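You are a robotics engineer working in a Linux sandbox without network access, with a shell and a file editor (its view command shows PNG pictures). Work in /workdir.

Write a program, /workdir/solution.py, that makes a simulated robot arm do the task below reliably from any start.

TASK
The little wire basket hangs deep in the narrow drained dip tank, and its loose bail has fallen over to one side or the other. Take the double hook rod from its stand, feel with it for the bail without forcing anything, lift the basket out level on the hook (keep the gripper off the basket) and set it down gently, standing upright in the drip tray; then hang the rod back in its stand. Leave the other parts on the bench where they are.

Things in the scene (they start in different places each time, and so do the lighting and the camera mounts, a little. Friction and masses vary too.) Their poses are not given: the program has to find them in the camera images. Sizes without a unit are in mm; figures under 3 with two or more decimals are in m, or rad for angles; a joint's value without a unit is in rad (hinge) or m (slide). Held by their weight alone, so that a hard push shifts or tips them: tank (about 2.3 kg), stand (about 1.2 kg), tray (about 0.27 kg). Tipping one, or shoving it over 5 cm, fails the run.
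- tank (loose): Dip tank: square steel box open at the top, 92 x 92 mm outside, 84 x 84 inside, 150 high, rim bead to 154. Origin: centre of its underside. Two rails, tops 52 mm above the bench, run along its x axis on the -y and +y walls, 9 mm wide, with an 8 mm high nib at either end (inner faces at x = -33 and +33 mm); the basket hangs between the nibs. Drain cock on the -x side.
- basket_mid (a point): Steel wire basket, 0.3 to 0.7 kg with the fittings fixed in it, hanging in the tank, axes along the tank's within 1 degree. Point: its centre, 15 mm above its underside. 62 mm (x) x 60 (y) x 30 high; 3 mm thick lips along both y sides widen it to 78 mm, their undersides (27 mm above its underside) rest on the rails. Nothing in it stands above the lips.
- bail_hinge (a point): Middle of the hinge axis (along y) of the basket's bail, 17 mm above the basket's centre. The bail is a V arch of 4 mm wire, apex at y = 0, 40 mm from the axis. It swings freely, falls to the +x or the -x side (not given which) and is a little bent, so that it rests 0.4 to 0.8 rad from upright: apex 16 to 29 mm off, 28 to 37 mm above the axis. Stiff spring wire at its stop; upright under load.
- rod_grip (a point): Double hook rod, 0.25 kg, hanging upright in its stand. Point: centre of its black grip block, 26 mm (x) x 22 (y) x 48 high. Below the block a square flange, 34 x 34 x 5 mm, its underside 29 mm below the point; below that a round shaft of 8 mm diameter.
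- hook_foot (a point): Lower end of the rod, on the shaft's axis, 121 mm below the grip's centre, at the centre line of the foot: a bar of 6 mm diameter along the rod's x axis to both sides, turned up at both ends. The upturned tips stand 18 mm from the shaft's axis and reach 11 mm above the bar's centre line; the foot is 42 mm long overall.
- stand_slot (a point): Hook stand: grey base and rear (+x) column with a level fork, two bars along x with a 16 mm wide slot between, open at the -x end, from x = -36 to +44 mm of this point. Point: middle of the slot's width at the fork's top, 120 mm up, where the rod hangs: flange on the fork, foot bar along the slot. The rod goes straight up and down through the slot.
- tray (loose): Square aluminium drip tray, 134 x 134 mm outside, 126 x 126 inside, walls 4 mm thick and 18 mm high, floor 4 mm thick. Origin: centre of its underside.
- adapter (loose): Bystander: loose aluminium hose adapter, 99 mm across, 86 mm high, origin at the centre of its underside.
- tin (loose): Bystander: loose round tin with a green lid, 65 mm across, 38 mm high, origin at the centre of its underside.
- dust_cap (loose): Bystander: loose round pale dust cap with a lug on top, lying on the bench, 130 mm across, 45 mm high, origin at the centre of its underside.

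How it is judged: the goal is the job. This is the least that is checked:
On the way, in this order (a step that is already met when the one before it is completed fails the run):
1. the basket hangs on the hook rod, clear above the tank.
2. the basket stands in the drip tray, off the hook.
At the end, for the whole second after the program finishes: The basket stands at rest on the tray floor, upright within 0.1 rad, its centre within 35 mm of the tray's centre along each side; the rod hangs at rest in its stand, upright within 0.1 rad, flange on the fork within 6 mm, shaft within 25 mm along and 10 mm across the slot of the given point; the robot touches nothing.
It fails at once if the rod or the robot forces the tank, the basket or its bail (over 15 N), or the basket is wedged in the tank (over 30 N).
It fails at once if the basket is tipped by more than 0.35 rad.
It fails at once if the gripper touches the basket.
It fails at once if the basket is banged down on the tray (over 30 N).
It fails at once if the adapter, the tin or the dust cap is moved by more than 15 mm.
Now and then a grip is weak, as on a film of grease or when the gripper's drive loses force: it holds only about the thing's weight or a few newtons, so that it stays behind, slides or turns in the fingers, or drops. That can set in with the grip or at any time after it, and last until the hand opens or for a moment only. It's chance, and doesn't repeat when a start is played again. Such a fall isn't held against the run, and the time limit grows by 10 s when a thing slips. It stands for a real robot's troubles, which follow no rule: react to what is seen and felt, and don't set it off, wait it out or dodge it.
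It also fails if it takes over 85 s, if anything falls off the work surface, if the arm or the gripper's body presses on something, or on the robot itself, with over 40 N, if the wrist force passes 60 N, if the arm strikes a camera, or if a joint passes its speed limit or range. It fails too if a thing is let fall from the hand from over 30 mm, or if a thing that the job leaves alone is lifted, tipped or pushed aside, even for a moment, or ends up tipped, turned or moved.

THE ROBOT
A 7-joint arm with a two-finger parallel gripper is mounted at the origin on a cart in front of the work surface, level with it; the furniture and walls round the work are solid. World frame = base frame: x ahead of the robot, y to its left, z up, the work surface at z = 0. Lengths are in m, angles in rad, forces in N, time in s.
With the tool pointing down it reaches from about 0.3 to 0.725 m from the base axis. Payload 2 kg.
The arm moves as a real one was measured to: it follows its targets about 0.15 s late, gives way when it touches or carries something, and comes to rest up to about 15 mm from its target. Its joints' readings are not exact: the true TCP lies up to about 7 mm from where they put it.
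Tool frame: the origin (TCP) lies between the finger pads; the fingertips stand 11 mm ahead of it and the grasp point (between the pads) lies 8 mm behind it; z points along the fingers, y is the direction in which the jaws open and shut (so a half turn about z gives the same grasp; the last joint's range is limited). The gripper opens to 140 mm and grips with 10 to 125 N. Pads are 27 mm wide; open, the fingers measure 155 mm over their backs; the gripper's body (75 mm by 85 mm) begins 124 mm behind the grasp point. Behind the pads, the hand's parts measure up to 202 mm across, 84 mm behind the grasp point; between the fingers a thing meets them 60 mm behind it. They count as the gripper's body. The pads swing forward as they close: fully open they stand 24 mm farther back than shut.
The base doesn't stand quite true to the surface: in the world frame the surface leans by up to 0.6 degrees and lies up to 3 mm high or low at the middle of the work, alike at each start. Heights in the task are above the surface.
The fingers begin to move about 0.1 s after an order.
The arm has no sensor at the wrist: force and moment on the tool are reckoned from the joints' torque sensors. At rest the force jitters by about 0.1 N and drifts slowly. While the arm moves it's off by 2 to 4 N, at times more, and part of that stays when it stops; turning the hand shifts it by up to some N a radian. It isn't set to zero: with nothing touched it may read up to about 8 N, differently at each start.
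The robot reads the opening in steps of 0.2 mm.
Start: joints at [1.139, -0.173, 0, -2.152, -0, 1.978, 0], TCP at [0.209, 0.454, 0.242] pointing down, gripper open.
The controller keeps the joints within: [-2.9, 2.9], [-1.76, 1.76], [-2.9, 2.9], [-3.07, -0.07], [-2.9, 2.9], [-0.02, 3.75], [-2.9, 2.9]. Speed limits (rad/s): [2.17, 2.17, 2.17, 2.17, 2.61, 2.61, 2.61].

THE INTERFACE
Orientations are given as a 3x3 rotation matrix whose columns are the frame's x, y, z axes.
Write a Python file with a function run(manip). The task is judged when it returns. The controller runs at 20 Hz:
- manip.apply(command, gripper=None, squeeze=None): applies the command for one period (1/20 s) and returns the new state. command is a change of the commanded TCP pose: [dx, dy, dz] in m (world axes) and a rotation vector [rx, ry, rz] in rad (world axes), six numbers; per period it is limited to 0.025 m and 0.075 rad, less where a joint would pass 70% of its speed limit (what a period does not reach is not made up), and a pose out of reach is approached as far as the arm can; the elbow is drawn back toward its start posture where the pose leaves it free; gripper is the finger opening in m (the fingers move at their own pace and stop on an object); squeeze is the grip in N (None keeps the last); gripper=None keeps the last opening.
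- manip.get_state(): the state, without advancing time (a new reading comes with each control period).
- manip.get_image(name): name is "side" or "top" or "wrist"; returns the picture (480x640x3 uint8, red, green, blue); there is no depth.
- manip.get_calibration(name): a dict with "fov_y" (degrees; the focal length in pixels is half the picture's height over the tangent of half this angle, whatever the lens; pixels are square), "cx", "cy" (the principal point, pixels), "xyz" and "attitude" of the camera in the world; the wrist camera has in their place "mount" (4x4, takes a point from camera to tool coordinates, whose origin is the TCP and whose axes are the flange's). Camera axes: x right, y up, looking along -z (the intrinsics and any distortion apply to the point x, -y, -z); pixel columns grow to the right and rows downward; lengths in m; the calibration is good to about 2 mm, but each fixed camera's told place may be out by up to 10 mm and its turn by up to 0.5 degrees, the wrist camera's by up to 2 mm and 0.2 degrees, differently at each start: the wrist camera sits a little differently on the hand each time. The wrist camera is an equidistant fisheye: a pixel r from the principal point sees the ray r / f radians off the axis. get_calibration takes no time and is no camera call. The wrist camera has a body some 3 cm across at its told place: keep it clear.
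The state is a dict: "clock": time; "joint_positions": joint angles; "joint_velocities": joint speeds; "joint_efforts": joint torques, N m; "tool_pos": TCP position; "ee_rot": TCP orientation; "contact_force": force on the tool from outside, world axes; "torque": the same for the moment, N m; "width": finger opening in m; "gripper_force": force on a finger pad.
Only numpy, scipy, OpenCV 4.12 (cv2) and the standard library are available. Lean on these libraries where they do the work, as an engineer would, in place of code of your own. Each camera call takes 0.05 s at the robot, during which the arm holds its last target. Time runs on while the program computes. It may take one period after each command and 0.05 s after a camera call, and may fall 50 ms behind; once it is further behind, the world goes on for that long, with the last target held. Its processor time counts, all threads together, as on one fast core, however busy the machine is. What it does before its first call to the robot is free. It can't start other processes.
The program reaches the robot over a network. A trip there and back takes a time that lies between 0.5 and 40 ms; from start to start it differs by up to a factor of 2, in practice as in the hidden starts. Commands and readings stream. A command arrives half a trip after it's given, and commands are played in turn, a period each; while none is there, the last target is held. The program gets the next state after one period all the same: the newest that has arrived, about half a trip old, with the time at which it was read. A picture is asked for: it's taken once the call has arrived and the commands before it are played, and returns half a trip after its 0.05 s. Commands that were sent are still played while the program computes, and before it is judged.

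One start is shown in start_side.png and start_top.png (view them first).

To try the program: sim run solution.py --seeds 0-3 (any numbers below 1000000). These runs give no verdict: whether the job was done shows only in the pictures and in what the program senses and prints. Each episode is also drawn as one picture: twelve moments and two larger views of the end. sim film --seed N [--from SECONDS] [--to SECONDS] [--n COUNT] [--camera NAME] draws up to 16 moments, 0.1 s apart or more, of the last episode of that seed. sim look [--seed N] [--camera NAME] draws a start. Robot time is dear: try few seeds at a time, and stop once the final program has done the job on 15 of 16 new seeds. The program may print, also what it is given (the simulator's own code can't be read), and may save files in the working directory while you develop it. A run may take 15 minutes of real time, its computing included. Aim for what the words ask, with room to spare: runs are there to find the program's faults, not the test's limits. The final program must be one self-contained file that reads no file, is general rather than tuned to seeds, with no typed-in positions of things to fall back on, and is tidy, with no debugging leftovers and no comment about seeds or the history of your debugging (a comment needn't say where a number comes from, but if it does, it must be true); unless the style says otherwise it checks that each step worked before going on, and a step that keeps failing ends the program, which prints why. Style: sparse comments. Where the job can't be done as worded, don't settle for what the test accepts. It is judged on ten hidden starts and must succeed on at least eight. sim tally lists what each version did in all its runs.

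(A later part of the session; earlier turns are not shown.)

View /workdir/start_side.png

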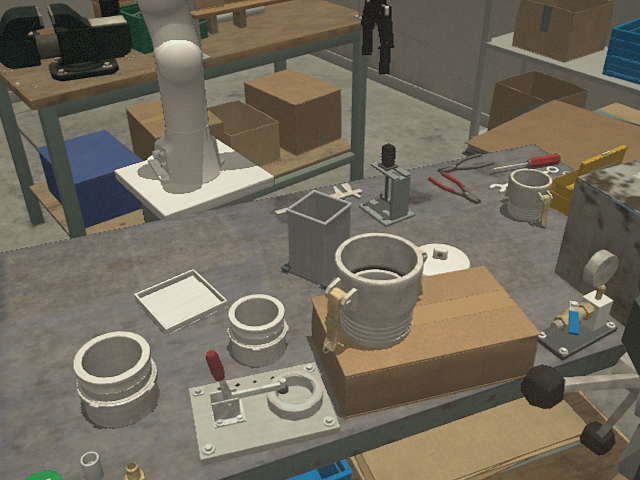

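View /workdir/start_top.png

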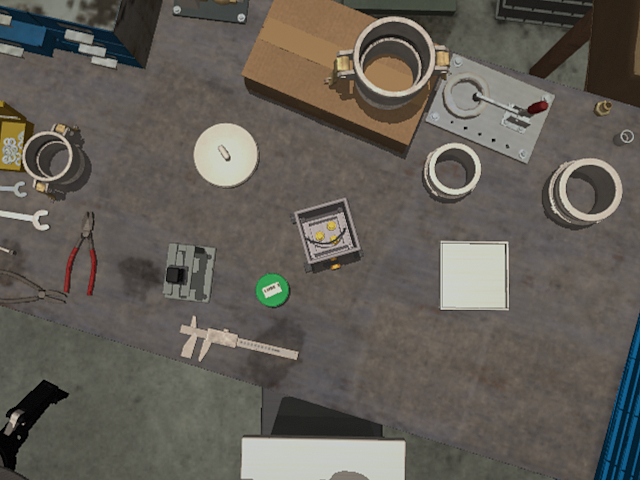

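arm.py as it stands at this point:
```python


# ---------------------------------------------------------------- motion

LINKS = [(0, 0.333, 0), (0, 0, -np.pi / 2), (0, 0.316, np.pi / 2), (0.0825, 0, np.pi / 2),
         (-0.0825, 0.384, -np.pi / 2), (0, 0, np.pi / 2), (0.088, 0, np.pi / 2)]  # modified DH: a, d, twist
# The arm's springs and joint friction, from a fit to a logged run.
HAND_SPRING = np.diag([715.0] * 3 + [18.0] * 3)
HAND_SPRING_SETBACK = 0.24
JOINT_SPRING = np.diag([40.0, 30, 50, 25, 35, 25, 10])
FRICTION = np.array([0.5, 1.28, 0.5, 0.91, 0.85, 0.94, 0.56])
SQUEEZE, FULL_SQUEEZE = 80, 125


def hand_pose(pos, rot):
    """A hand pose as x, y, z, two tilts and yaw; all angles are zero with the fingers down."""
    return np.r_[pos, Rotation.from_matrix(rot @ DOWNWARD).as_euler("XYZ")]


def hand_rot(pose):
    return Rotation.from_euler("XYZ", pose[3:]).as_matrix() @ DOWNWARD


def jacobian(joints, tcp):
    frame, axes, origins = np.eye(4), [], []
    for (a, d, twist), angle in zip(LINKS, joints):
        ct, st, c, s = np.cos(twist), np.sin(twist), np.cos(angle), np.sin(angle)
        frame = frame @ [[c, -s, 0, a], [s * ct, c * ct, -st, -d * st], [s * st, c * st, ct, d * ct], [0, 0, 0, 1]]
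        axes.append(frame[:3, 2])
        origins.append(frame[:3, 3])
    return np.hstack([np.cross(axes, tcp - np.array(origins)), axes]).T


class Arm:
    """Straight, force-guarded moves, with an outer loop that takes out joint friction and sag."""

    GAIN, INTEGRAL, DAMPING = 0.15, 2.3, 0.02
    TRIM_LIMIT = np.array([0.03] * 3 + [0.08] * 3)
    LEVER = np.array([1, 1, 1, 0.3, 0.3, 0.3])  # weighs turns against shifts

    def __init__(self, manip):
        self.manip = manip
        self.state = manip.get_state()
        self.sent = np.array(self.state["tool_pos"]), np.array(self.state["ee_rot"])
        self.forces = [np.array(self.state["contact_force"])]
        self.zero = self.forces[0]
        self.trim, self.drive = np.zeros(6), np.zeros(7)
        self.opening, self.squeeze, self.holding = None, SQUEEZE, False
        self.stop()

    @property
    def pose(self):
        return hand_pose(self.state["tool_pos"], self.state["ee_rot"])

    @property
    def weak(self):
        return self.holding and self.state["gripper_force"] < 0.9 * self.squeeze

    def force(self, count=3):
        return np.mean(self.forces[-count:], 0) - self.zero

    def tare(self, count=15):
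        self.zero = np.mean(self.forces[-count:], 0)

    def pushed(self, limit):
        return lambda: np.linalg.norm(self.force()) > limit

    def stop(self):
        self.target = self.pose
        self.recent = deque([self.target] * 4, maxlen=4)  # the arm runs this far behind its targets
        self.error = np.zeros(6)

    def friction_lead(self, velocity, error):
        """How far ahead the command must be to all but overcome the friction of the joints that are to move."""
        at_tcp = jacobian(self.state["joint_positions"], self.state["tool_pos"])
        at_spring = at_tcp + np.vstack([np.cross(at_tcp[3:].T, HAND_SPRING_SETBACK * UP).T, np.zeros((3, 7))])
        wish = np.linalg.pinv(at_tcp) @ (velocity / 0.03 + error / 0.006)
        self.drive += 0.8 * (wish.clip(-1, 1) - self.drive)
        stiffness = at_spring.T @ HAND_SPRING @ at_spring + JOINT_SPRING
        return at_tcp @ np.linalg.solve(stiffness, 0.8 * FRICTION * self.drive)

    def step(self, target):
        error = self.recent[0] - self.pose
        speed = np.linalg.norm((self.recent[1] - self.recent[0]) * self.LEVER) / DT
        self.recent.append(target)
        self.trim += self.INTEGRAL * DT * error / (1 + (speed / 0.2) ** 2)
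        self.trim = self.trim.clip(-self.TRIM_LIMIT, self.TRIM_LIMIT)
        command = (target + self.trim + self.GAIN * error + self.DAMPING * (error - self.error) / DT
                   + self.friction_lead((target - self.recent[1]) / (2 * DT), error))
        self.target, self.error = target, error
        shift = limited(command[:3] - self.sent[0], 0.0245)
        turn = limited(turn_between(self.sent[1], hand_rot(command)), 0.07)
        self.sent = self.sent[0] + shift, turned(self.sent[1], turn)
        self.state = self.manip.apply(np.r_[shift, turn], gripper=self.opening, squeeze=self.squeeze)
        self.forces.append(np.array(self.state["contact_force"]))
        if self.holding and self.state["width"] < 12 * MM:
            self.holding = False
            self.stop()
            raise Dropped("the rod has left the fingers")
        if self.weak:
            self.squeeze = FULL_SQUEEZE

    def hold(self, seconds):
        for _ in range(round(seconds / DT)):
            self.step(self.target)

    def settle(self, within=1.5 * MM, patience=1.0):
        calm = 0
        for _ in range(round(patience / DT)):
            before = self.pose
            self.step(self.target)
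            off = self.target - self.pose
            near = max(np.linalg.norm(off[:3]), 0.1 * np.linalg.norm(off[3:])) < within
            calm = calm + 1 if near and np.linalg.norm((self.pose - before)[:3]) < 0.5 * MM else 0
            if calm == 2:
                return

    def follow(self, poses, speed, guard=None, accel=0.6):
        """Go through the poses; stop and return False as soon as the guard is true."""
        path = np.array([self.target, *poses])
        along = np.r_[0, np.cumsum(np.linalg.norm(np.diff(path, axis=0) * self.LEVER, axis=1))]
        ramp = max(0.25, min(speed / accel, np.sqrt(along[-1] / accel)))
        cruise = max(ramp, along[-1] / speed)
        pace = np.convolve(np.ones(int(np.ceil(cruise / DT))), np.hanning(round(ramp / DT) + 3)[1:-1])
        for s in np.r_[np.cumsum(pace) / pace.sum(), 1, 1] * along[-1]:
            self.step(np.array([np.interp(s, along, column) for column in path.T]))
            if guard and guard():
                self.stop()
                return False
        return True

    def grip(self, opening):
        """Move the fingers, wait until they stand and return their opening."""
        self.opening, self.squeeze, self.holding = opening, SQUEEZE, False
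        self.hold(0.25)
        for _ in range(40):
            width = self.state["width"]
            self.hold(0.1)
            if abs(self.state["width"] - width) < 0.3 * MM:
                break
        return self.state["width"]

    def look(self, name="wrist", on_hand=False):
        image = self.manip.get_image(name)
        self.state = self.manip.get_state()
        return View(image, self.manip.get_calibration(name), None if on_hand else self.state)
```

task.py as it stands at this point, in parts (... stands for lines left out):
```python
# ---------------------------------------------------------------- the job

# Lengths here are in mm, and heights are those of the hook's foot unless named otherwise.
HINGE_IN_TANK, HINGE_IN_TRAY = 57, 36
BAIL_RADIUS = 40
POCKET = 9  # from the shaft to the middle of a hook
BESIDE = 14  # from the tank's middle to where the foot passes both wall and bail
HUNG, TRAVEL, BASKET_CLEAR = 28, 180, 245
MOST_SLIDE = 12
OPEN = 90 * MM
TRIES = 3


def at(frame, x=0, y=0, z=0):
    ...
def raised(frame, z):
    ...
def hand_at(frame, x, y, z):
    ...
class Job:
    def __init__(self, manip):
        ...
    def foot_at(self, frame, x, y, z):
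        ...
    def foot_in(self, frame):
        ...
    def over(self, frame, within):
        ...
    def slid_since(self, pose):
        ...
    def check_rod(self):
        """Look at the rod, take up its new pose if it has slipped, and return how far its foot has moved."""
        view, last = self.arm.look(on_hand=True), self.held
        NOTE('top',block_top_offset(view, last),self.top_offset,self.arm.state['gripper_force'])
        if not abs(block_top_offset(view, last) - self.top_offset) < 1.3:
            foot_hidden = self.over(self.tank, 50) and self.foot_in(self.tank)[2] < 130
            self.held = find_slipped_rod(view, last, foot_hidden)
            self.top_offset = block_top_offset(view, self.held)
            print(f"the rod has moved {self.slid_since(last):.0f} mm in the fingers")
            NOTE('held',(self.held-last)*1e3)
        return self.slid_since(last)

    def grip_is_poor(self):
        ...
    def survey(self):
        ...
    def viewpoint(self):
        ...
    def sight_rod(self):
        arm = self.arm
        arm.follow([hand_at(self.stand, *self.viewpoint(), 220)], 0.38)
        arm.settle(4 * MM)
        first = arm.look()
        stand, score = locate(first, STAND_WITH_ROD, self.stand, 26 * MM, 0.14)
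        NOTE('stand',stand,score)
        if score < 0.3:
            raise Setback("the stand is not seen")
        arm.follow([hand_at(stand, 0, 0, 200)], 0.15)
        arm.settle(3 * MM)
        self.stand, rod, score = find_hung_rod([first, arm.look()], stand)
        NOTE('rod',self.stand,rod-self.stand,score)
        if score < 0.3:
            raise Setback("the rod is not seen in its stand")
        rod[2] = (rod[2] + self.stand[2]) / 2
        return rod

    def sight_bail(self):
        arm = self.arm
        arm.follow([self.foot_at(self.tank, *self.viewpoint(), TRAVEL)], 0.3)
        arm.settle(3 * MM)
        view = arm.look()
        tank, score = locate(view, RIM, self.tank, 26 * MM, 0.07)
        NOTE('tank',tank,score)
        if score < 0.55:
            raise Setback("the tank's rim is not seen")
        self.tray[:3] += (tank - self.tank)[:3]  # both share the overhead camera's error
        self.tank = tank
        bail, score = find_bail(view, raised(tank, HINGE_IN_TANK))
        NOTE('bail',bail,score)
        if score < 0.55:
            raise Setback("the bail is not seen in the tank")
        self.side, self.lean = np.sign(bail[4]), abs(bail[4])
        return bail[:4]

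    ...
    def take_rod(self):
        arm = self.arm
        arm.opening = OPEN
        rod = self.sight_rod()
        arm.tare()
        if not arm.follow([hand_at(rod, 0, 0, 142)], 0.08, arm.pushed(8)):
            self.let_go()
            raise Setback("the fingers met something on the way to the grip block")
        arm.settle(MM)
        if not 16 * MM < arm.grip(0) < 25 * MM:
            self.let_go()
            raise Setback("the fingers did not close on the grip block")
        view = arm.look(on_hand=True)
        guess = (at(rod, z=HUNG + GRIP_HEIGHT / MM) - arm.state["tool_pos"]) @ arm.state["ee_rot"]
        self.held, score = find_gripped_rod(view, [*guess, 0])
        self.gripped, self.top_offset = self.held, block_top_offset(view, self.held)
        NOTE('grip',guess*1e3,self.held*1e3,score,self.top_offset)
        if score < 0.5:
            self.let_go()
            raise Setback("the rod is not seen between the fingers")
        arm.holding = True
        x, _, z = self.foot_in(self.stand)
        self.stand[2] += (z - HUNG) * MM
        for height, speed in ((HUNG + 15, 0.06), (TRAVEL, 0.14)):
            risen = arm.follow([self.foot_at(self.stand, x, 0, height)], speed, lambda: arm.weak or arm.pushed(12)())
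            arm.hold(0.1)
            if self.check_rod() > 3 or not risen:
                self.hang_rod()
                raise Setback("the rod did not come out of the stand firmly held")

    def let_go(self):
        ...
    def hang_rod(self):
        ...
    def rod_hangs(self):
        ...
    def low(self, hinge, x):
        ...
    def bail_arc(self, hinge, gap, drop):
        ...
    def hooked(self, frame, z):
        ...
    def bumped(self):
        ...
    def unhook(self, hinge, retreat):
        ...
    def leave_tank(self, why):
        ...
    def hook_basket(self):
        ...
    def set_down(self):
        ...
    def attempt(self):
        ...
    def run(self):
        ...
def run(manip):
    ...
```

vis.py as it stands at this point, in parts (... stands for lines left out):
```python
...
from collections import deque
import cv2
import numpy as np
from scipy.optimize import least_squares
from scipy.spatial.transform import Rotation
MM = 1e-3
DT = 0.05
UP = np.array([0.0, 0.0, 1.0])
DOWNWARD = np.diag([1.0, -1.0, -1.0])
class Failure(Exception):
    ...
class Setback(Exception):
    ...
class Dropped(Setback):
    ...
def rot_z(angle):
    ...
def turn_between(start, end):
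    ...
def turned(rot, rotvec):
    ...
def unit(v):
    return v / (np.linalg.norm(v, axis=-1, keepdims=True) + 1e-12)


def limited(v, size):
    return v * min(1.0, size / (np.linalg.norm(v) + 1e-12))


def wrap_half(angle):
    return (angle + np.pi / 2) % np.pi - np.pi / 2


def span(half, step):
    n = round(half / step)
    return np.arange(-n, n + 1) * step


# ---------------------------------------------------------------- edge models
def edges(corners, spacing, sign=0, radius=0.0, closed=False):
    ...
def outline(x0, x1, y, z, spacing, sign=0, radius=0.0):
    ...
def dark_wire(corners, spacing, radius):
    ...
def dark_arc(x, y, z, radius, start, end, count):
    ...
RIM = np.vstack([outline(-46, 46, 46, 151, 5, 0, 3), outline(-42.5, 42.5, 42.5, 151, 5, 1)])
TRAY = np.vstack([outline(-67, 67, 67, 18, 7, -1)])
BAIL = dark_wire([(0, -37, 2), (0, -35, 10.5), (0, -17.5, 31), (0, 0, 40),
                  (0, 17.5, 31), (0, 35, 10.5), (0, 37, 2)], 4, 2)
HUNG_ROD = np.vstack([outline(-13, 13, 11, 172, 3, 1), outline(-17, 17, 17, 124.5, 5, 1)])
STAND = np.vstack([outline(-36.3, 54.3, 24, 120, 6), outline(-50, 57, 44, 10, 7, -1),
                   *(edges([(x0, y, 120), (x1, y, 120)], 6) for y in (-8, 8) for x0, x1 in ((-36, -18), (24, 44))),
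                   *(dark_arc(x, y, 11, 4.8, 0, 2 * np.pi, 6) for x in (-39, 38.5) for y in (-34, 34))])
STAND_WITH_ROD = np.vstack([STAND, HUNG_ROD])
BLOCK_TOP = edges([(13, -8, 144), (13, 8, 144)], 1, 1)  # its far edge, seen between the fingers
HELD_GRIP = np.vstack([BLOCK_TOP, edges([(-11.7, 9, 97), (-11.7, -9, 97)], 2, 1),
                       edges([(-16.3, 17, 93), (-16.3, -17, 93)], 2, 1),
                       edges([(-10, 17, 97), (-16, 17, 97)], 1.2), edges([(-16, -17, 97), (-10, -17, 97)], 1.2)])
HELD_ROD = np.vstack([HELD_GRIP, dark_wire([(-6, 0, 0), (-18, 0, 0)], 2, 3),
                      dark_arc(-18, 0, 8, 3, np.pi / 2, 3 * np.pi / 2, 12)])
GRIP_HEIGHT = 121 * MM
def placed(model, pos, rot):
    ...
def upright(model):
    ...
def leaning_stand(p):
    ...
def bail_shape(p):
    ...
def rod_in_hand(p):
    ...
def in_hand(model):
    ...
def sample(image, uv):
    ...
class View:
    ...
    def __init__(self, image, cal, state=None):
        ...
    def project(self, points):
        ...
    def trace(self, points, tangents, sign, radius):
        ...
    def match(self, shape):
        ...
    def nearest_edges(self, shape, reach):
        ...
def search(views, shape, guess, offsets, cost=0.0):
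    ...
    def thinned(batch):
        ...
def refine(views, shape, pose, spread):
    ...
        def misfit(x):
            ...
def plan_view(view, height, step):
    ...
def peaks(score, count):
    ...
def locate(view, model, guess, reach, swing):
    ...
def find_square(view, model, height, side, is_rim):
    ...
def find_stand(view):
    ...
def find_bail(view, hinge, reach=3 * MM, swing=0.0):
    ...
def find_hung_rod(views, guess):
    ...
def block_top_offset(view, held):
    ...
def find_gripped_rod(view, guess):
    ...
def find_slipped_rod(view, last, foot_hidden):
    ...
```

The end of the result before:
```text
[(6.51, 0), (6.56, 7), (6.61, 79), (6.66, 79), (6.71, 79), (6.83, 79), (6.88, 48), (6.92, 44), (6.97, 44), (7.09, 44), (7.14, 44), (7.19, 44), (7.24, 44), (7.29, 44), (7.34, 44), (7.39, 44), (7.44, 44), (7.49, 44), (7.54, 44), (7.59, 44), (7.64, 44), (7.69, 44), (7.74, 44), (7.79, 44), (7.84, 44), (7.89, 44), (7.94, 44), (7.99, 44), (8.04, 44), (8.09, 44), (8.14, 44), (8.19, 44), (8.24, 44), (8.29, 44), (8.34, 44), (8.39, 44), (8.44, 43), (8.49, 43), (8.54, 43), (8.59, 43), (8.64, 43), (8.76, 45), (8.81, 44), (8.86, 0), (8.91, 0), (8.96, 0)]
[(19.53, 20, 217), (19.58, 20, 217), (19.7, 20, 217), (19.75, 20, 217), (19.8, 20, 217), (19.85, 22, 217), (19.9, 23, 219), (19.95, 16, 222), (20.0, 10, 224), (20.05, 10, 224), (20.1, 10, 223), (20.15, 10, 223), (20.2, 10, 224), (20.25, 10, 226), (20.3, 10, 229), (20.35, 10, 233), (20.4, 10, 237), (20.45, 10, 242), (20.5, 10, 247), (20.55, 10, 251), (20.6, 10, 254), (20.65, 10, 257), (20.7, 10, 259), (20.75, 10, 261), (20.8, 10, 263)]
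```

```bash
cd /workdir; python3 - <<'E'
s=open('arm.py').read()
s=s.replace('''        if self.weak:
            self.squeeze = FULL_SQUEEZE
''','').replace("SQUEEZE, FULL_SQUEEZE = 80, 125","SQUEEZE = 80").replace("self.opening, self.squeeze, self.holding = None, SQUEEZE, False","self.opening, self.holding = None, False").replace("self.opening, self.squeeze, self.holding = opening, SQUEEZE, False","self.opening, self.holding = opening, False").replace("self.squeeze","SQUEEZE").replace('["width"] < 12 * MM','["width"] < 16 * MM')
open('arm.py','w').write(s)
s=open('task.py').read()
s=s.replace("28, 180, 245","28, 180, 260").replace("hand_at(rod, 0, 0, 142)","hand_at(rod, 0, 0, 144)").replace("self.top_offset) < 1.3","self.top_offset) < 1.5")
s=s.replace('''        arm = self.arm
        self.check_rod()
        spot =''','''        arm = self.arm
        arm.settle(3 * MM, 0.5)
        self.check_rod()
        spot =''')
s=s.replace('''            print(f"the rod has moved {self.slid_since(last):.0f} mm in the fingers")''','''            print(f"the rod has moved about {self.slid_since(last):.0f} mm in the fingers")''')
open('task.py','w').write(s)
s=open('vis.py').read()
s=s.replace('''def wrap_half(angle):
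    return (angle + np.pi / 2) % np.pi - np.pi / 2


''','')
open('vis.py','w').write(s)
E
cat vis.py arm.py task.py | grep -vE "^\s*NOTE\(|#DEV" > solution.py; python3 -c "import solution"; awk 'length>120{print FILENAME": "FNR}' solution.py; wc -l solution.py; sed -n 1,330p solution.py
```

```text
solution.py: 76
solution.py: 264
797 solution.py
"""Lift the basket out of the dip tank with the hook rod, set it in the tray and hang the rod back."""
from collections import deque

import cv2
import numpy as np
from scipy.optimize import least_squares
from scipy.spatial.transform import Rotation

MM = 1e-3
DT = 0.05
UP = np.array([0.0, 0.0, 1.0])
DOWNWARD = np.diag([1.0, -1.0, -1.0])


class Failure(Exception):
    """The job cannot go on."""


class Setback(Exception):
    """A step went wrong in a way that starting it afresh may cure."""


class Dropped(Setback):
    """The rod has left the fingers."""


def rot_z(angle):
    return Rotation.from_rotvec(angle * UP).as_matrix()


def turn_between(start, end):
    return Rotation.from_matrix(end @ start.T).as_rotvec()


def turned(rot, rotvec):
    return Rotation.from_rotvec(rotvec).as_matrix() @ rot


def unit(v):
    return v / (np.linalg.norm(v, axis=-1, keepdims=True) + 1e-12)


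def limited(v, size):
    return v * min(1.0, size / (np.linalg.norm(v) + 1e-12))


def span(half, step):
    n = round(half / step)
    return np.arange(-n, n + 1) * step


# ---------------------------------------------------------------- edge models

def edges(corners, spacing, sign=0, radius=0.0, closed=False):
    """Samples of a polyline in mm, as rows of point, tangent, contrast sign and silhouette offset.

    Sign +1: brighter on the right of the line as the camera sees it; 0: either way.
    """
    corners = np.array(corners, float)
    rows = []
    for a, b in zip(corners, np.roll(corners, -1, 0) if closed else corners[1:]):
        n = max(1, round(np.linalg.norm(b - a) / spacing))
        rows += [[*(a + (b - a) * (i + 1) / (n + 1)) * MM, *unit(b - a), sign, radius * MM] for i in range(n)]
    return np.array(rows)


def outline(x0, x1, y, z, spacing, sign=0, radius=0.0):
    return edges([(x0, -y, z), (x1, -y, z), (x1, y, z), (x0, y, z)], spacing, sign, radius, closed=True)


def dark_wire(corners, spacing, radius):
    return np.vstack([edges(corners, spacing, s, s * radius) for s in (1, -1)])


def dark_arc(x, y, z, radius, start, end, count):
    return edges([(x + radius * np.cos(a), y + radius * np.sin(a), z) for a in np.linspace(start, end, count + 1)], 9, 1)


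RIM = np.vstack([outline(-46, 46, 46, 151, 5, 0, 3), outline(-42.5, 42.5, 42.5, 151, 5, 1)])
TRAY = np.vstack([outline(-67, 67, 67, 18, 7, -1)])
BAIL = dark_wire([(0, -37, 2), (0, -35, 10.5), (0, -17.5, 31), (0, 0, 40),
                  (0, 17.5, 31), (0, 35, 10.5), (0, 37, 2)], 4, 2)
HUNG_ROD = np.vstack([outline(-13, 13, 11, 172, 3, 1), outline(-17, 17, 17, 124.5, 5, 1)])
STAND = np.vstack([outline(-36.3, 54.3, 24, 120, 6), outline(-50, 57, 44, 10, 7, -1),
                   *(edges([(x0, y, 120), (x1, y, 120)], 6) for y in (-8, 8) for x0, x1 in ((-36, -18), (24, 44))),
                   *(dark_arc(x, y, 11, 4.8, 0, 2 * np.pi, 6) for x in (-39, 38.5) for y in (-34, 34))])
STAND_WITH_ROD = np.vstack([STAND, HUNG_ROD])
BLOCK_TOP = edges([(13, -8, 144), (13, 8, 144)], 1, 1)  # its far edge, seen between the fingers
HELD_GRIP = np.vstack([BLOCK_TOP, edges([(-11.7, 9, 97), (-11.7, -9, 97)], 2, 1),
                       edges([(-16.3, 17, 93), (-16.3, -17, 93)], 2, 1),
                       edges([(-10, 17, 97), (-16, 17, 97)], 1.2), edges([(-16, -17, 97), (-10, -17, 97)], 1.2)])
HELD_ROD = np.vstack([HELD_GRIP, dark_wire([(-6, 0, 0), (-18, 0, 0)], 2, 3),
                      dark_arc(-18, 0, 8, 3, np.pi / 2, 3 * np.pi / 2, 12)])
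GRIP_HEIGHT = 121 * MM


def placed(model, pos, rot):
    """The model's rows for one pose, or for a batch of poses."""
    back = np.swapaxes(rot, -1, -2)
    points, tangents = np.broadcast_arrays(model[:, :3] @ back + pos[..., None, :], model[:, 3:6] @ back)
    return points, tangents, model[:, 6], model[:, 7]


def upright(model):
    """Pose parameters: x, y, z, yaw."""
    return lambda p: placed(model, p[..., :3], Rotation.from_rotvec(p[..., 3:4] * UP).as_matrix())


def leaning_stand(p):
    """Pose parameters: x, y, z, yaw, and two small tilts about the fork's top."""
    rot = Rotation.from_euler("ZYX", p[3:]).as_matrix()
    return placed(STAND, p[:3] + 0.12 * (UP - rot[:, 2]), rot)


def bail_shape(p):
    """Pose parameters: x, y, z of the hinge, yaw, lean toward +x."""
    return placed(BAIL, p[..., :3], Rotation.from_euler("ZY", p[..., 3:5]).as_matrix())


def rod_in_hand(p):
    """Foot and axes of the rod in the tool frame. Parameters: x, y, z of the grip's centre, swing about y."""
    rot = Rotation.from_rotvec(p[..., 3:4] * [0, 1, 0]).as_matrix() @ DOWNWARD
    return p[..., :3] - GRIP_HEIGHT * rot[..., 2], rot


def in_hand(model):
    return lambda p: placed(model, *rod_in_hand(p))


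# ---------------------------------------------------------------- vision

def sample(image, uv):
    flat = uv.reshape(-1, uv.shape[-2], 2).astype(np.float32)
    return cv2.remap(image, flat, None, cv2.INTER_LINEAR).reshape(uv.shape[:-1] + image.shape[2:])


class View:
    """One picture with its camera's pose: in the world, or for the wrist camera without a state, on the hand."""

    def __init__(self, image, cal, state=None):
        self.shade = np.log(cv2.cvtColor(image, cv2.COLOR_RGB2GRAY).astype(np.float32) + 20)
        soft = cv2.GaussianBlur(self.shade, (0, 0), 0.8)
        self.slope = np.dstack([cv2.Sobel(soft, -1, 1, 0, scale=1 / 8), cv2.Sobel(soft, -1, 0, 1, scale=1 / 8)])
        self.focal = image.shape[0] / 2 / np.tan(np.radians(cal["fov_y"]) / 2)
        self.centre = np.array([cal["cx"], cal["cy"]])
        self.fisheye = "mount" in cal
        if self.fisheye:
            mount = np.asarray(cal["mount"])
            tcp, hand = (state["tool_pos"], state["ee_rot"]) if state else (np.zeros(3), np.eye(3))
            self.pos, rot = tcp + hand @ mount[:3, 3], hand @ mount[:3, :3]
        else:
            self.pos, rot = np.asarray(cal["xyz"]), np.asarray(cal["attitude"])
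        self.rot = rot * [1, -1, -1]

    def project(self, points):
        p = (points - self.pos) @ self.rot
        if self.fisheye:
            r = np.hypot(p[..., 0], p[..., 1]) + 1e-12
            scale = np.arctan2(r, p[..., 2]) / r
        else:
            scale = 1 / p[..., 2]
        return self.centre + self.focal * p[..., :2] * scale[..., None]

    def trace(self, points, tangents, sign, radius):
        """Pixels and right-hand normals of a placed model's edges."""
        if radius.any():
            points = points + radius[:, None] * unit(np.cross(points - self.pos, tangents))
        uv = self.project(points)
        along = unit(self.project(points + MM * tangents) - uv)
        return uv, along[..., ::-1] * [-1, 1]

    def match(self, shape):
        """How well the picture's edges agree with a placed model, up to 1, whatever their contrast."""
        uv, normal = self.trace(*shape)
        slope = sample(self.slope, uv)
        agree = (slope * normal).sum(-1) / np.sqrt((slope ** 2).sum(-1) + 0.015 ** 2)
        return (agree ** 2 * np.where(shape[2] == 0, 1, np.sign(agree) * shape[2])).mean(-1)

    def nearest_edges(self, shape, reach):
        uv, normal = self.trace(*shape)
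        offsets = span(reach, 0.2)
        slope = (sample(self.slope, uv[:, None] + offsets[:, None] * normal[:, None]) * normal[:, None]).sum(-1)
        sign = shape[2][:, None]
        slope = np.where(sign == 0, np.abs(slope), slope * sign)
        peak = np.zeros_like(slope)
        inner = slope[:, 1:-1]
        peak[:, 1:-1] = np.where((inner >= slope[:, :-2]) & (inner > slope[:, 2:]), inner.clip(0), 0)
        merit = peak / (peak + 0.015) * np.exp(-0.5 * (offsets / reach) ** 2)
        return uv + offsets[merit.argmax(1), None] * normal, normal, merit.max(1)


def search(views, shape, guess, offsets, cost=0.0):
    """Best pose on a grid round the guess, with a list of steps and a cost per unit for each parameter."""
    steps = np.stack(np.meshgrid(*offsets, indexing="ij"), -1).reshape(-1, len(guess))

    def thinned(batch):
        points, tangents, sign, radius = shape(batch)
        keep = slice(None, None, 1 + len(sign) // 90)
        return points[:, keep], tangents[:, keep], sign[keep], radius[keep]

    batches = map(thinned, np.array_split(steps + guess, 1 + len(steps) // 200))
    scores = np.concatenate([np.mean([view.match(batch) for view in views], 0) for batch in batches])
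    return guess + steps[np.argmax(scores - np.abs(steps * cost).sum(1))]


def refine(views, shape, pose, spread):
    """Fit the pose to the nearest edges; spread is how far each parameter is expected to move."""
    start, spread = np.array(pose, float), np.array(spread, float)
    step = np.zeros(len(start))
    for reach in (3.0, 2.0, 1.4):
        found = [view.nearest_edges(shape(start + step * spread), reach) for view in views]

        def misfit(x):
            model = shape(start + x * spread)
            return np.concatenate([x, *(((view.trace(*model)[0] - uv) * normal).sum(-1) * weight
                                        for view, (uv, normal, weight) in zip(views, found))])

        step = least_squares(misfit, step, loss="soft_l1", f_scale=0.4, max_nfev=8).x
    pose = start + step * spread
    return pose, min(view.match(shape(pose)) for view in views)


def plan_view(view, height, step):
    """The level plane at this height in front of the robot: picture, its points, and those in reach."""
    grid = np.stack(np.meshgrid(span(0.3, step) + 0.5, span(0.5, step), [height], indexing="ij"), -1)[:, :, 0]
    radius = np.hypot(grid[..., 0], grid[..., 1])
    return sample(view.shade, view.project(grid)), grid, (radius > 0.3) & (radius < 0.725)


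def peaks(score, count):
    """Row and column of the highest separate peaks."""
    score = score.astype(np.float32)
    for _ in range(count):
        col, row = cv2.minMaxLoc(score)[3]
        cv2.circle(score, (col, row), 20, float(score.min()), -1)
        yield row, col


def locate(view, model, guess, reach, swing):
    """Pose (x, y, z, yaw) and match of an upright model, searched within reach and swing of the guess."""
    near = span(reach, 2 * MM)
    pose = search([view], upright(model), guess, [near, near, [0], span(swing, 0.07)])
    return refine([view], upright(model), pose, [5 * MM, 5 * MM, 4 * MM if view.fisheye else 0.1 * MM, 0.05])


def find_square(view, model, height, side, is_rim):
    """Find the bright square (or square rim) at this height in the overhead picture."""
    step = 2 * MM
    image, grid, reachable = plan_view(view, height, step)
    size, half = image.shape[::-1], round(side / 2 / step)
    angles, scores = np.arange(-45, 45, 5), []
    for degrees in angles:
        turn = cv2.getRotationMatrix2D((size[0] / 2, size[1] / 2), -float(degrees), 1)
        level = cv2.warpAffine(image, turn, size, borderMode=cv2.BORDER_REPLICATE)
        sides = []
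        for axis in (0, 1):
            for way in (-1, 1):
                inner, outer = np.roll(level, 2 * way, axis), np.roll(level, -2 * way, axis)
                contrast = level - np.maximum(inner, outer) if is_rim else np.maximum(level, inner) - outer
                length = (2 * half - 3, 1) if axis == 0 else (1, 2 * half - 3)
                sides.append(np.roll(cv2.blur(contrast.clip(-0.1, 0.3), length), -way * half, axis))
        scores.append(cv2.warpAffine(np.min(sides, 0) + np.mean(sides, 0), turn, size, flags=cv2.WARP_INVERSE_MAP))
    scores = np.array(scores)
    fits = [locate(view, model, [*grid[row, col, :2], 0, np.radians(angles[scores[:, row, col].argmax()])], 4 * MM, 0.07)
            for row, col in peaks(scores.max(0) * reachable, 3)]
    return max(fits, key=lambda fit: fit[1])


def find_stand(view):
    """Find the small dark patch that has the stand's outline round it in the overhead picture."""
    image, grid, reachable = plan_view(view, 0.155, 2 * MM)
    darkness = (cv2.blur(image, (31, 31)) - cv2.blur(image, (13, 13))) * reachable
    fits = [locate(view, STAND_WITH_ROD, [*grid[row, col, :2], 0, 0], 8 * MM, 0.8) for row, col in peaks(darkness, 5)]
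    return max(fits, key=lambda fit: fit[1])


def find_bail(view, hinge, reach=3 * MM, swing=0.0):
    """The bail lying at either stop, as x, y, z of its hinge, yaw and lean, and its match."""
    near = span(reach, 1.5 * MM)
    leans = np.outer([-1, 1], np.arange(0.35, 0.9, 0.07)).ravel()
    pose = search([view], bail_shape, [*hinge, 0], [near, near, [0], span(swing, 0.1), leans])
    return refine([view], bail_shape, pose, [2 * MM, 2 * MM, 0.3 * MM, 0.02, 0.1])


def find_hung_rod(views, guess):
    """The stand, the rod that hangs somewhere along its slot, and the rod's match."""
    near = span(6 * MM, 1.5 * MM)
    stand = search(views, upright(STAND), guess, [near, near, [0], [0]])
    stand = refine(views, leaning_stand, [*stand, 0, 0], [4 * MM, 4 * MM, 3 * MM, 0.05, 0.02, 0.02])[0][:4]
    near = span(12 * MM, 1.5 * MM)
    rod = search(views, upright(HUNG_ROD), stand, [near, near, [0], [0]])
    return stand, *refine(views, upright(HUNG_ROD), rod, [3 * MM, 3 * MM, 2 * MM, 0.03])


def block_top_offset(view, held):
    """Pixels from where this pose in the hand puts the dark block's top edge to where it is; nan if not near."""
    uv, normal = view.trace(*in_hand(BLOCK_TOP)(held))
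    profile = np.median(sample(view.shade, uv[:, None] + span(4, 0.25)[:, None] * normal[:, None]), 0)
    rise = profile[8:] - profile[:-8]
    dark_inside = profile[:8].min() < np.log(55 + 20)
    return span(3, 0.25)[rise.argmax()] if dark_inside and rise.max() > 0.15 else np.nan


def find_gripped_rod(view, guess):
    """The rod's pose in the hand just after the grasp, when it is known to hang straight."""
    shape = in_hand(HELD_ROD)
    pose = search([view], shape, guess, [span(4 * MM, MM), span(4 * MM, MM), span(8 * MM, MM), [0]])
    return refine([view], shape, pose, [2 * MM, 2 * MM, 2 * MM, 0.0005])


def find_slipped_rod(view, last, foot_hidden):
    """The rod's pose in the hand after it has slid or swung."""
    shape = in_hand(HELD_GRIP if foot_hidden else HELD_ROD)
    slides = np.arange(-12 * MM, 36 * MM, 1.5 * MM) - last[2]
    shifts, swings = ([0], [0]) if foot_hidden else (span(3 * MM, MM), span(0.3, 0.02))
    pose = search([view], shape, last, [shifts, [0], slides, swings], [25, 0, 0, 0.8])
    return refine([view], shape, pose, [0.1 * MM, 0.3 * MM, 2 * MM, 0.0003 if foot_hidden else 0.004])[0]


# ---------------------------------------------------------------- motion

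LINKS = [(0, 0.333, 0), (0, 0, -np.pi / 2), (0, 0.316, np.pi / 2), (0.0825, 0, np.pi / 2),
         (-0.0825, 0.384, -np.pi / 2), (0, 0, np.pi / 2), (0.088, 0, np.pi / 2)]  # modified DH: a, d, twist
# The arm's springs and joint friction, from a fit to a logged run.
HAND_SPRING = np.diag([715.0] * 3 + [18.0] * 3)
HAND_SPRING_SETBACK = 0.24
JOINT_SPRING = np.diag([40.0, 30, 50, 25, 35, 25, 10])
FRICTION = np.array([0.5, 1.28, 0.5, 0.91, 0.85, 0.94, 0.56])
SQUEEZE = 80
```

```bash
cd /workdir; python3 - <<'E'
s=open('arm.py').read()
s=s.replace("# The arm's springs and joint friction, from a fit to a logged run.","# An approximate model of the arm's springs and joint friction.")
open('arm.py','w').write(s)
s=open('task.py').read().replace("26 * MM, 0.14","32 * MM, 0.14").replace("26 * MM, 0.07","32 * MM, 0.07")
open('task.py','w').write(s)
s=open('vis.py').read()
s=s.replace('''    return edges([(x + radius * np.cos(a), y + radius * np.sin(a), z) for a in np.linspace(start, end, count + 1)], 9, 1)''','''    angles = np.linspace(start, end, count + 1)
    return edges([(x + radius * np.cos(a), y + radius * np.sin(a), z) for a in angles], 9, 1)''')
s=s.replace('''    fits = [locate(view, model, [*grid[row, col, :2], 0, np.radians(angles[scores[:, row, col].argmax()])], 4 * MM, 0.07)
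''','''    yaws = np.radians(angles)[scores.argmax(0)]
    fits = [locate(view, model, [*grid[row, col, :2], 0, yaws[row, col]], 4 * MM, 0.07)
''').replace("TRAY = np.vstack([outline(-67, 67, 67, 18, 7, -1)])","TRAY = outline(-67, 67, 67, 18, 7, -1)")
open('vis.py','w').write(s)
E
cat vis.py arm.py task.py | grep -vE "^\s*NOTE\(|#DEV" > solution.py; grep -n "NOTE\|seed" solution.py; sim run solution.py --seeds 100-107 | tee f1.txt | grep -v printed
```

```text
seed 100: ran (43.93 s, 1.12 s of it while the program computed)
  peaks (forces smoothed over 0.04 s; joint_speed as a share of its limit): {'wrist_N': 10.99, 'joint_speed': 0.34}
    the rod has moved about 0 mm in the fingers
    done: the basket stands in the tray and the rod hangs in its stand
seed 101: ran (46.28 s, 1.0 s of it while the program computed)
  peaks (forces smoothed over 0.04 s; joint_speed as a share of its limit): {'wrist_N': 9.84, 'joint_speed': 0.44}
    done: the basket stands in the tray and the rod hangs in its stand
seed 102: ran (45.34 s, 1.08 s of it while the program computed)
  peaks (forces smoothed over 0.04 s; joint_speed as a share of its limit): {'wrist_N': 9.15, 'joint_speed': 0.45}
    done: the basket stands in the tray and the rod hangs in its stand
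seed 103: ran (66.67 s, 1.3 s of it while the program computed)
  peaks (forces smoothed over 0.04 s; joint_speed as a share of its limit): {'wrist_N': 8.77, 'joint_speed': 0.35}
    the grip is not firm
    the rod has moved about 2 mm in the fingers
    the rod has moved about 0 mm in the fingers
    done: the basket stands in the tray and the rod hangs in its stand
seed 104: ran (43.98 s, 1.03 s of it while the program computed)
  peaks (forces smoothed over 0.04 s; joint_speed as a share of its limit): {'wrist_N': 9.79, 'joint_speed': 0.24}
    done: the basket stands in the tray and the rod hangs in its stand
seed 105: ran (46.44 s, 1.72 s of it while the program computed)
  peaks (forces smoothed over 0.04 s; joint_speed as a share of its limit): {'wrist_N': 10.23, 'joint_speed': 0.41}
    done: the basket stands in the tray and the rod hangs in its stand
seed 106: ran (46.54 s, 1.04 s of it while the program computed)
  peaks (forces smoothed over 0.04 s; joint_speed as a share of its limit): {'wrist_N': 11.28, 'joint_speed': 0.31}
    done: the basket stands in the tray and the rod hangs in its stand
seed 107: ran (45.23 s, 1.16 s of it while the program computed)
  peaks (forces smoothed over 0.04 s; joint_speed as a share of its limit): {'wrist_N': 10.05, 'joint_speed': 0.39}
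    done: the basket stands in the tray and the rod hangs in its stand
seed 100 drawn, picture: /workdir/pics/film_32_100.png
seed 101 drawn, picture: /workdir/pics/film_32_101.png
seed 102 drawn, picture: /workdir/pics/film_32_102.png
seed 103 drawn, picture: /workdir/pics/film_32_103.png
seed 104 drawn, picture: /workdir/pics/film_32_104.png
seed 105 drawn, picture: /workdir/pics/film_32_105.png
seed 106 drawn, picture: /workdir/pics/film_32_106.png
seed 107 drawn, picture: /workdir/pics/film_32_107.png
8 run
```

```bash
cd /workdir; sim run solution.py --seeds 108-115 | tee f2.txt | grep -vE "printed|drawn"; python3 - <<'E'
import cv2,glob,numpy as np
O=[]
for s in range(100,116):
    im=cv2.imread(sorted(glob.glob(f'pics/film_*_{s}.png'))[-1]); w=im[840:970,230:340]; t=im[820:985,700:1090]
    o=np.hstack([cv2.resize(w,(186,220),interpolation=cv2.INTER_CUBIC),cv2.resize(t,(520,220),interpolation=cv2.INTER_CUBIC)]); cv2.putText(o,str(s),(4,16),0,.6,(0,255,255),2); O.append(o)
O+=[O[0]*0]*2
cv2.imwrite('m1.png',np.vstack([np.hstack(O[i:i+3]) for i in range(0,18,3)]))
E
sim tally
```

View /workdir/m1.png

```text
seed 108: ran (58.55 s, 1.23 s of it while the program computed)
  peaks (forces smoothed over 0.04 s; joint_speed as a share of its limit): {'wrist_N': 9.37, 'joint_speed': 0.41}
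    the rod has moved about 3 mm in the fingers
    the rod did not come out of the stand firmly held
    done: the basket stands in the tray and the rod hangs in its stand
seed 109: ran (57.12 s, 1.23 s of it while the program computed)
  peaks (forces smoothed over 0.04 s; joint_speed as a share of its limit): {'wrist_N': 9.63, 'joint_speed': 0.31}
    the rod has moved about 8 mm in the fingers
    the rod did not come out of the stand firmly held
    done: the basket stands in the tray and the rod hangs in its stand
seed 110: ran (44.34 s, 1.22 s of it while the program computed)
  peaks (forces smoothed over 0.04 s; joint_speed as a share of its limit): {'wrist_N': 9.39, 'joint_speed': 0.3}
    done: the basket stands in the tray and the rod hangs in its stand
seed 111: ran (44.37 s, 1.14 s of it while the program computed)
  peaks (forces smoothed over 0.04 s; joint_speed as a share of its limit): {'wrist_N': 8.68, 'joint_speed': 0.31}
    done: the basket stands in the tray and the rod hangs in its stand
seed 112: ran (44.63 s, 1.14 s of it while the program computed)
  peaks (forces smoothed over 0.04 s; joint_speed as a share of its limit): {'wrist_N': 8.95, 'joint_speed': 0.25}
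    done: the basket stands in the tray and the rod hangs in its stand
seed 113: ran (44.58 s, 1.02 s of it while the program computed)
  peaks (forces smoothed over 0.04 s; joint_speed as a share of its limit): {'wrist_N': 11.6, 'joint_speed': 0.37}
    done: the basket stands in the tray and the rod hangs in its stand
seed 114: ran (43.64 s, 1.53 s of it while the program computed)
  peaks (forces smoothed over 0.04 s; joint_speed as a share of its limit): {'wrist_N': 8.45, 'joint_speed': 0.31}
    done: the basket stands in the tray and the rod hangs in its stand
seed 115: ran (46.67 s, 0.96 s of it while the program computed)
  peaks (forces smoothed over 0.04 s; joint_speed as a share of its limit): {'wrist_N': 8.37, 'joint_speed': 0.4}
    done: the basket stands in the tray and the rod hangs in its stand
8 run
version 1, p0.py: 1 runs, on seeds 0; peak wrist force 0 N, highest fall 0 mm, largest shift of a thing to be left alone 0 mm
version 2, p1.py: 1 runs, on seeds 0; peak wrist force 1 N, highest fall 0 mm, largest shift of a thing to be left alone 0 mm
version 3, dev.py: 1 runs, on seeds 0; peak wrist force 17 N, highest fall 0 mm, largest shift of a thing to be left alone 0 mm
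version 4, dev.py: 1 runs, on seeds 0; peak wrist force 8 N, highest fall 1 mm, largest shift of a thing to be left alone 0 mm
version 5, dev.py: 3 runs, on seeds 1-3; peak wrist force 8 N, highest fall 0 mm, largest shift of a thing to be left alone 0 mm
version 6, dev.py: 11 runs, on seeds 1-11; peak wrist force 12 N, highest fall 2 mm, largest shift of a thing to be left alone 0 mm
version 7, dev.py: 2 runs, on seeds 5-6; peak wrist force 10 N, highest fall 5 mm, largest shift of a thing to be left alone 0 mm
version 8, dev.py: 4 runs, on seeds 4,8,10-11; peak wrist force 11 N, highest fall 48 mm, largest shift of a thing to be left alone 0 mm
version 9, solution.py as it stands: 16 runs, on seeds 100-115; peak wrist force 12 N, highest fall 2 mm, largest shift of a thing to be left alone 0 mm
```

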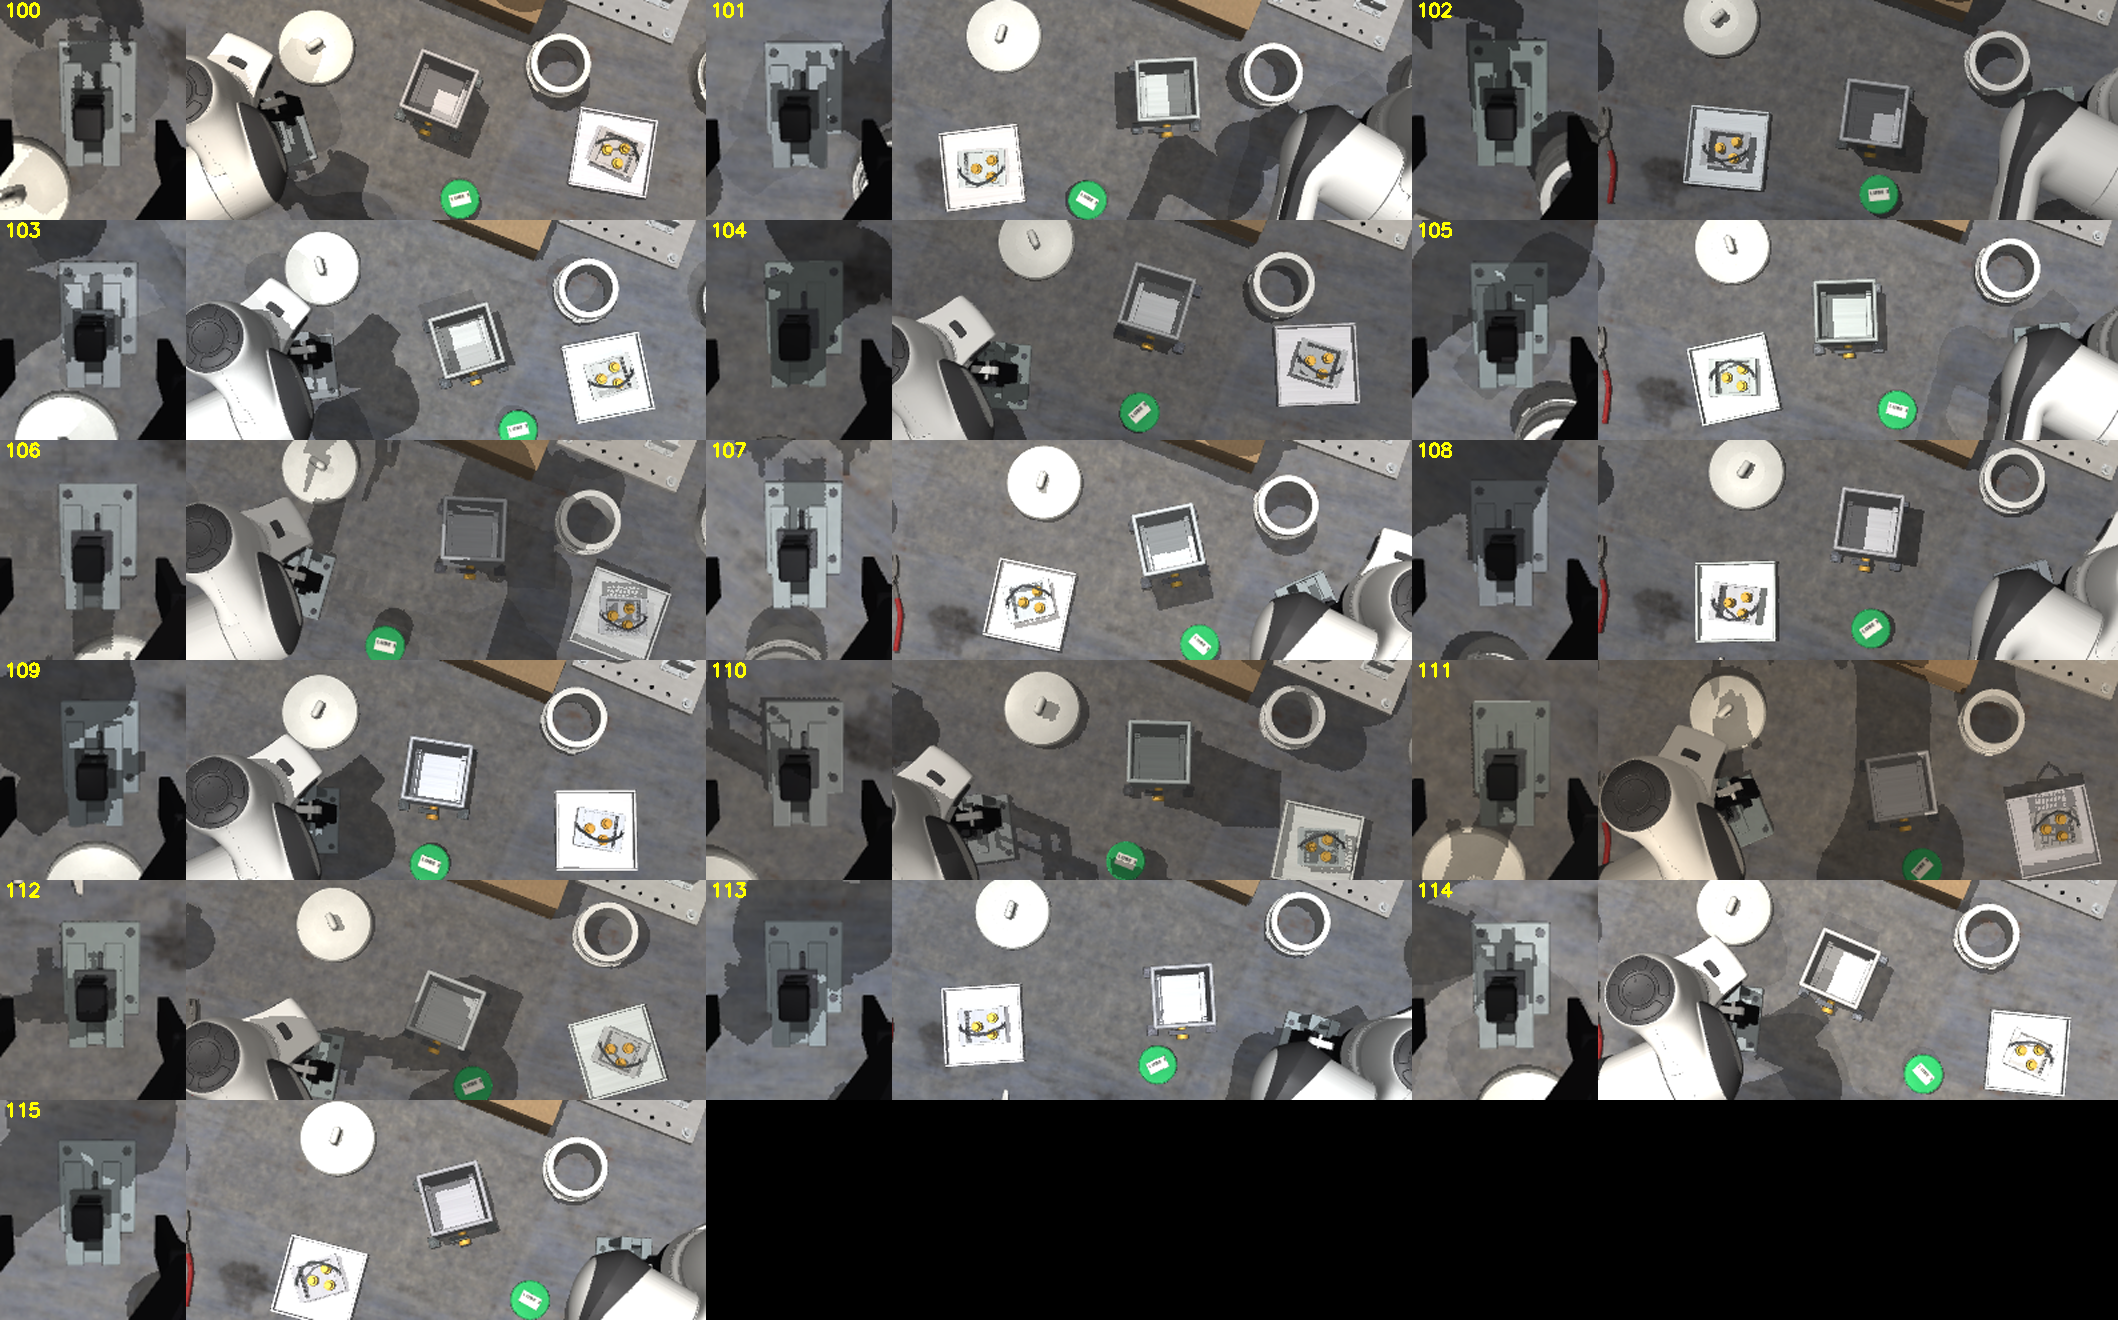

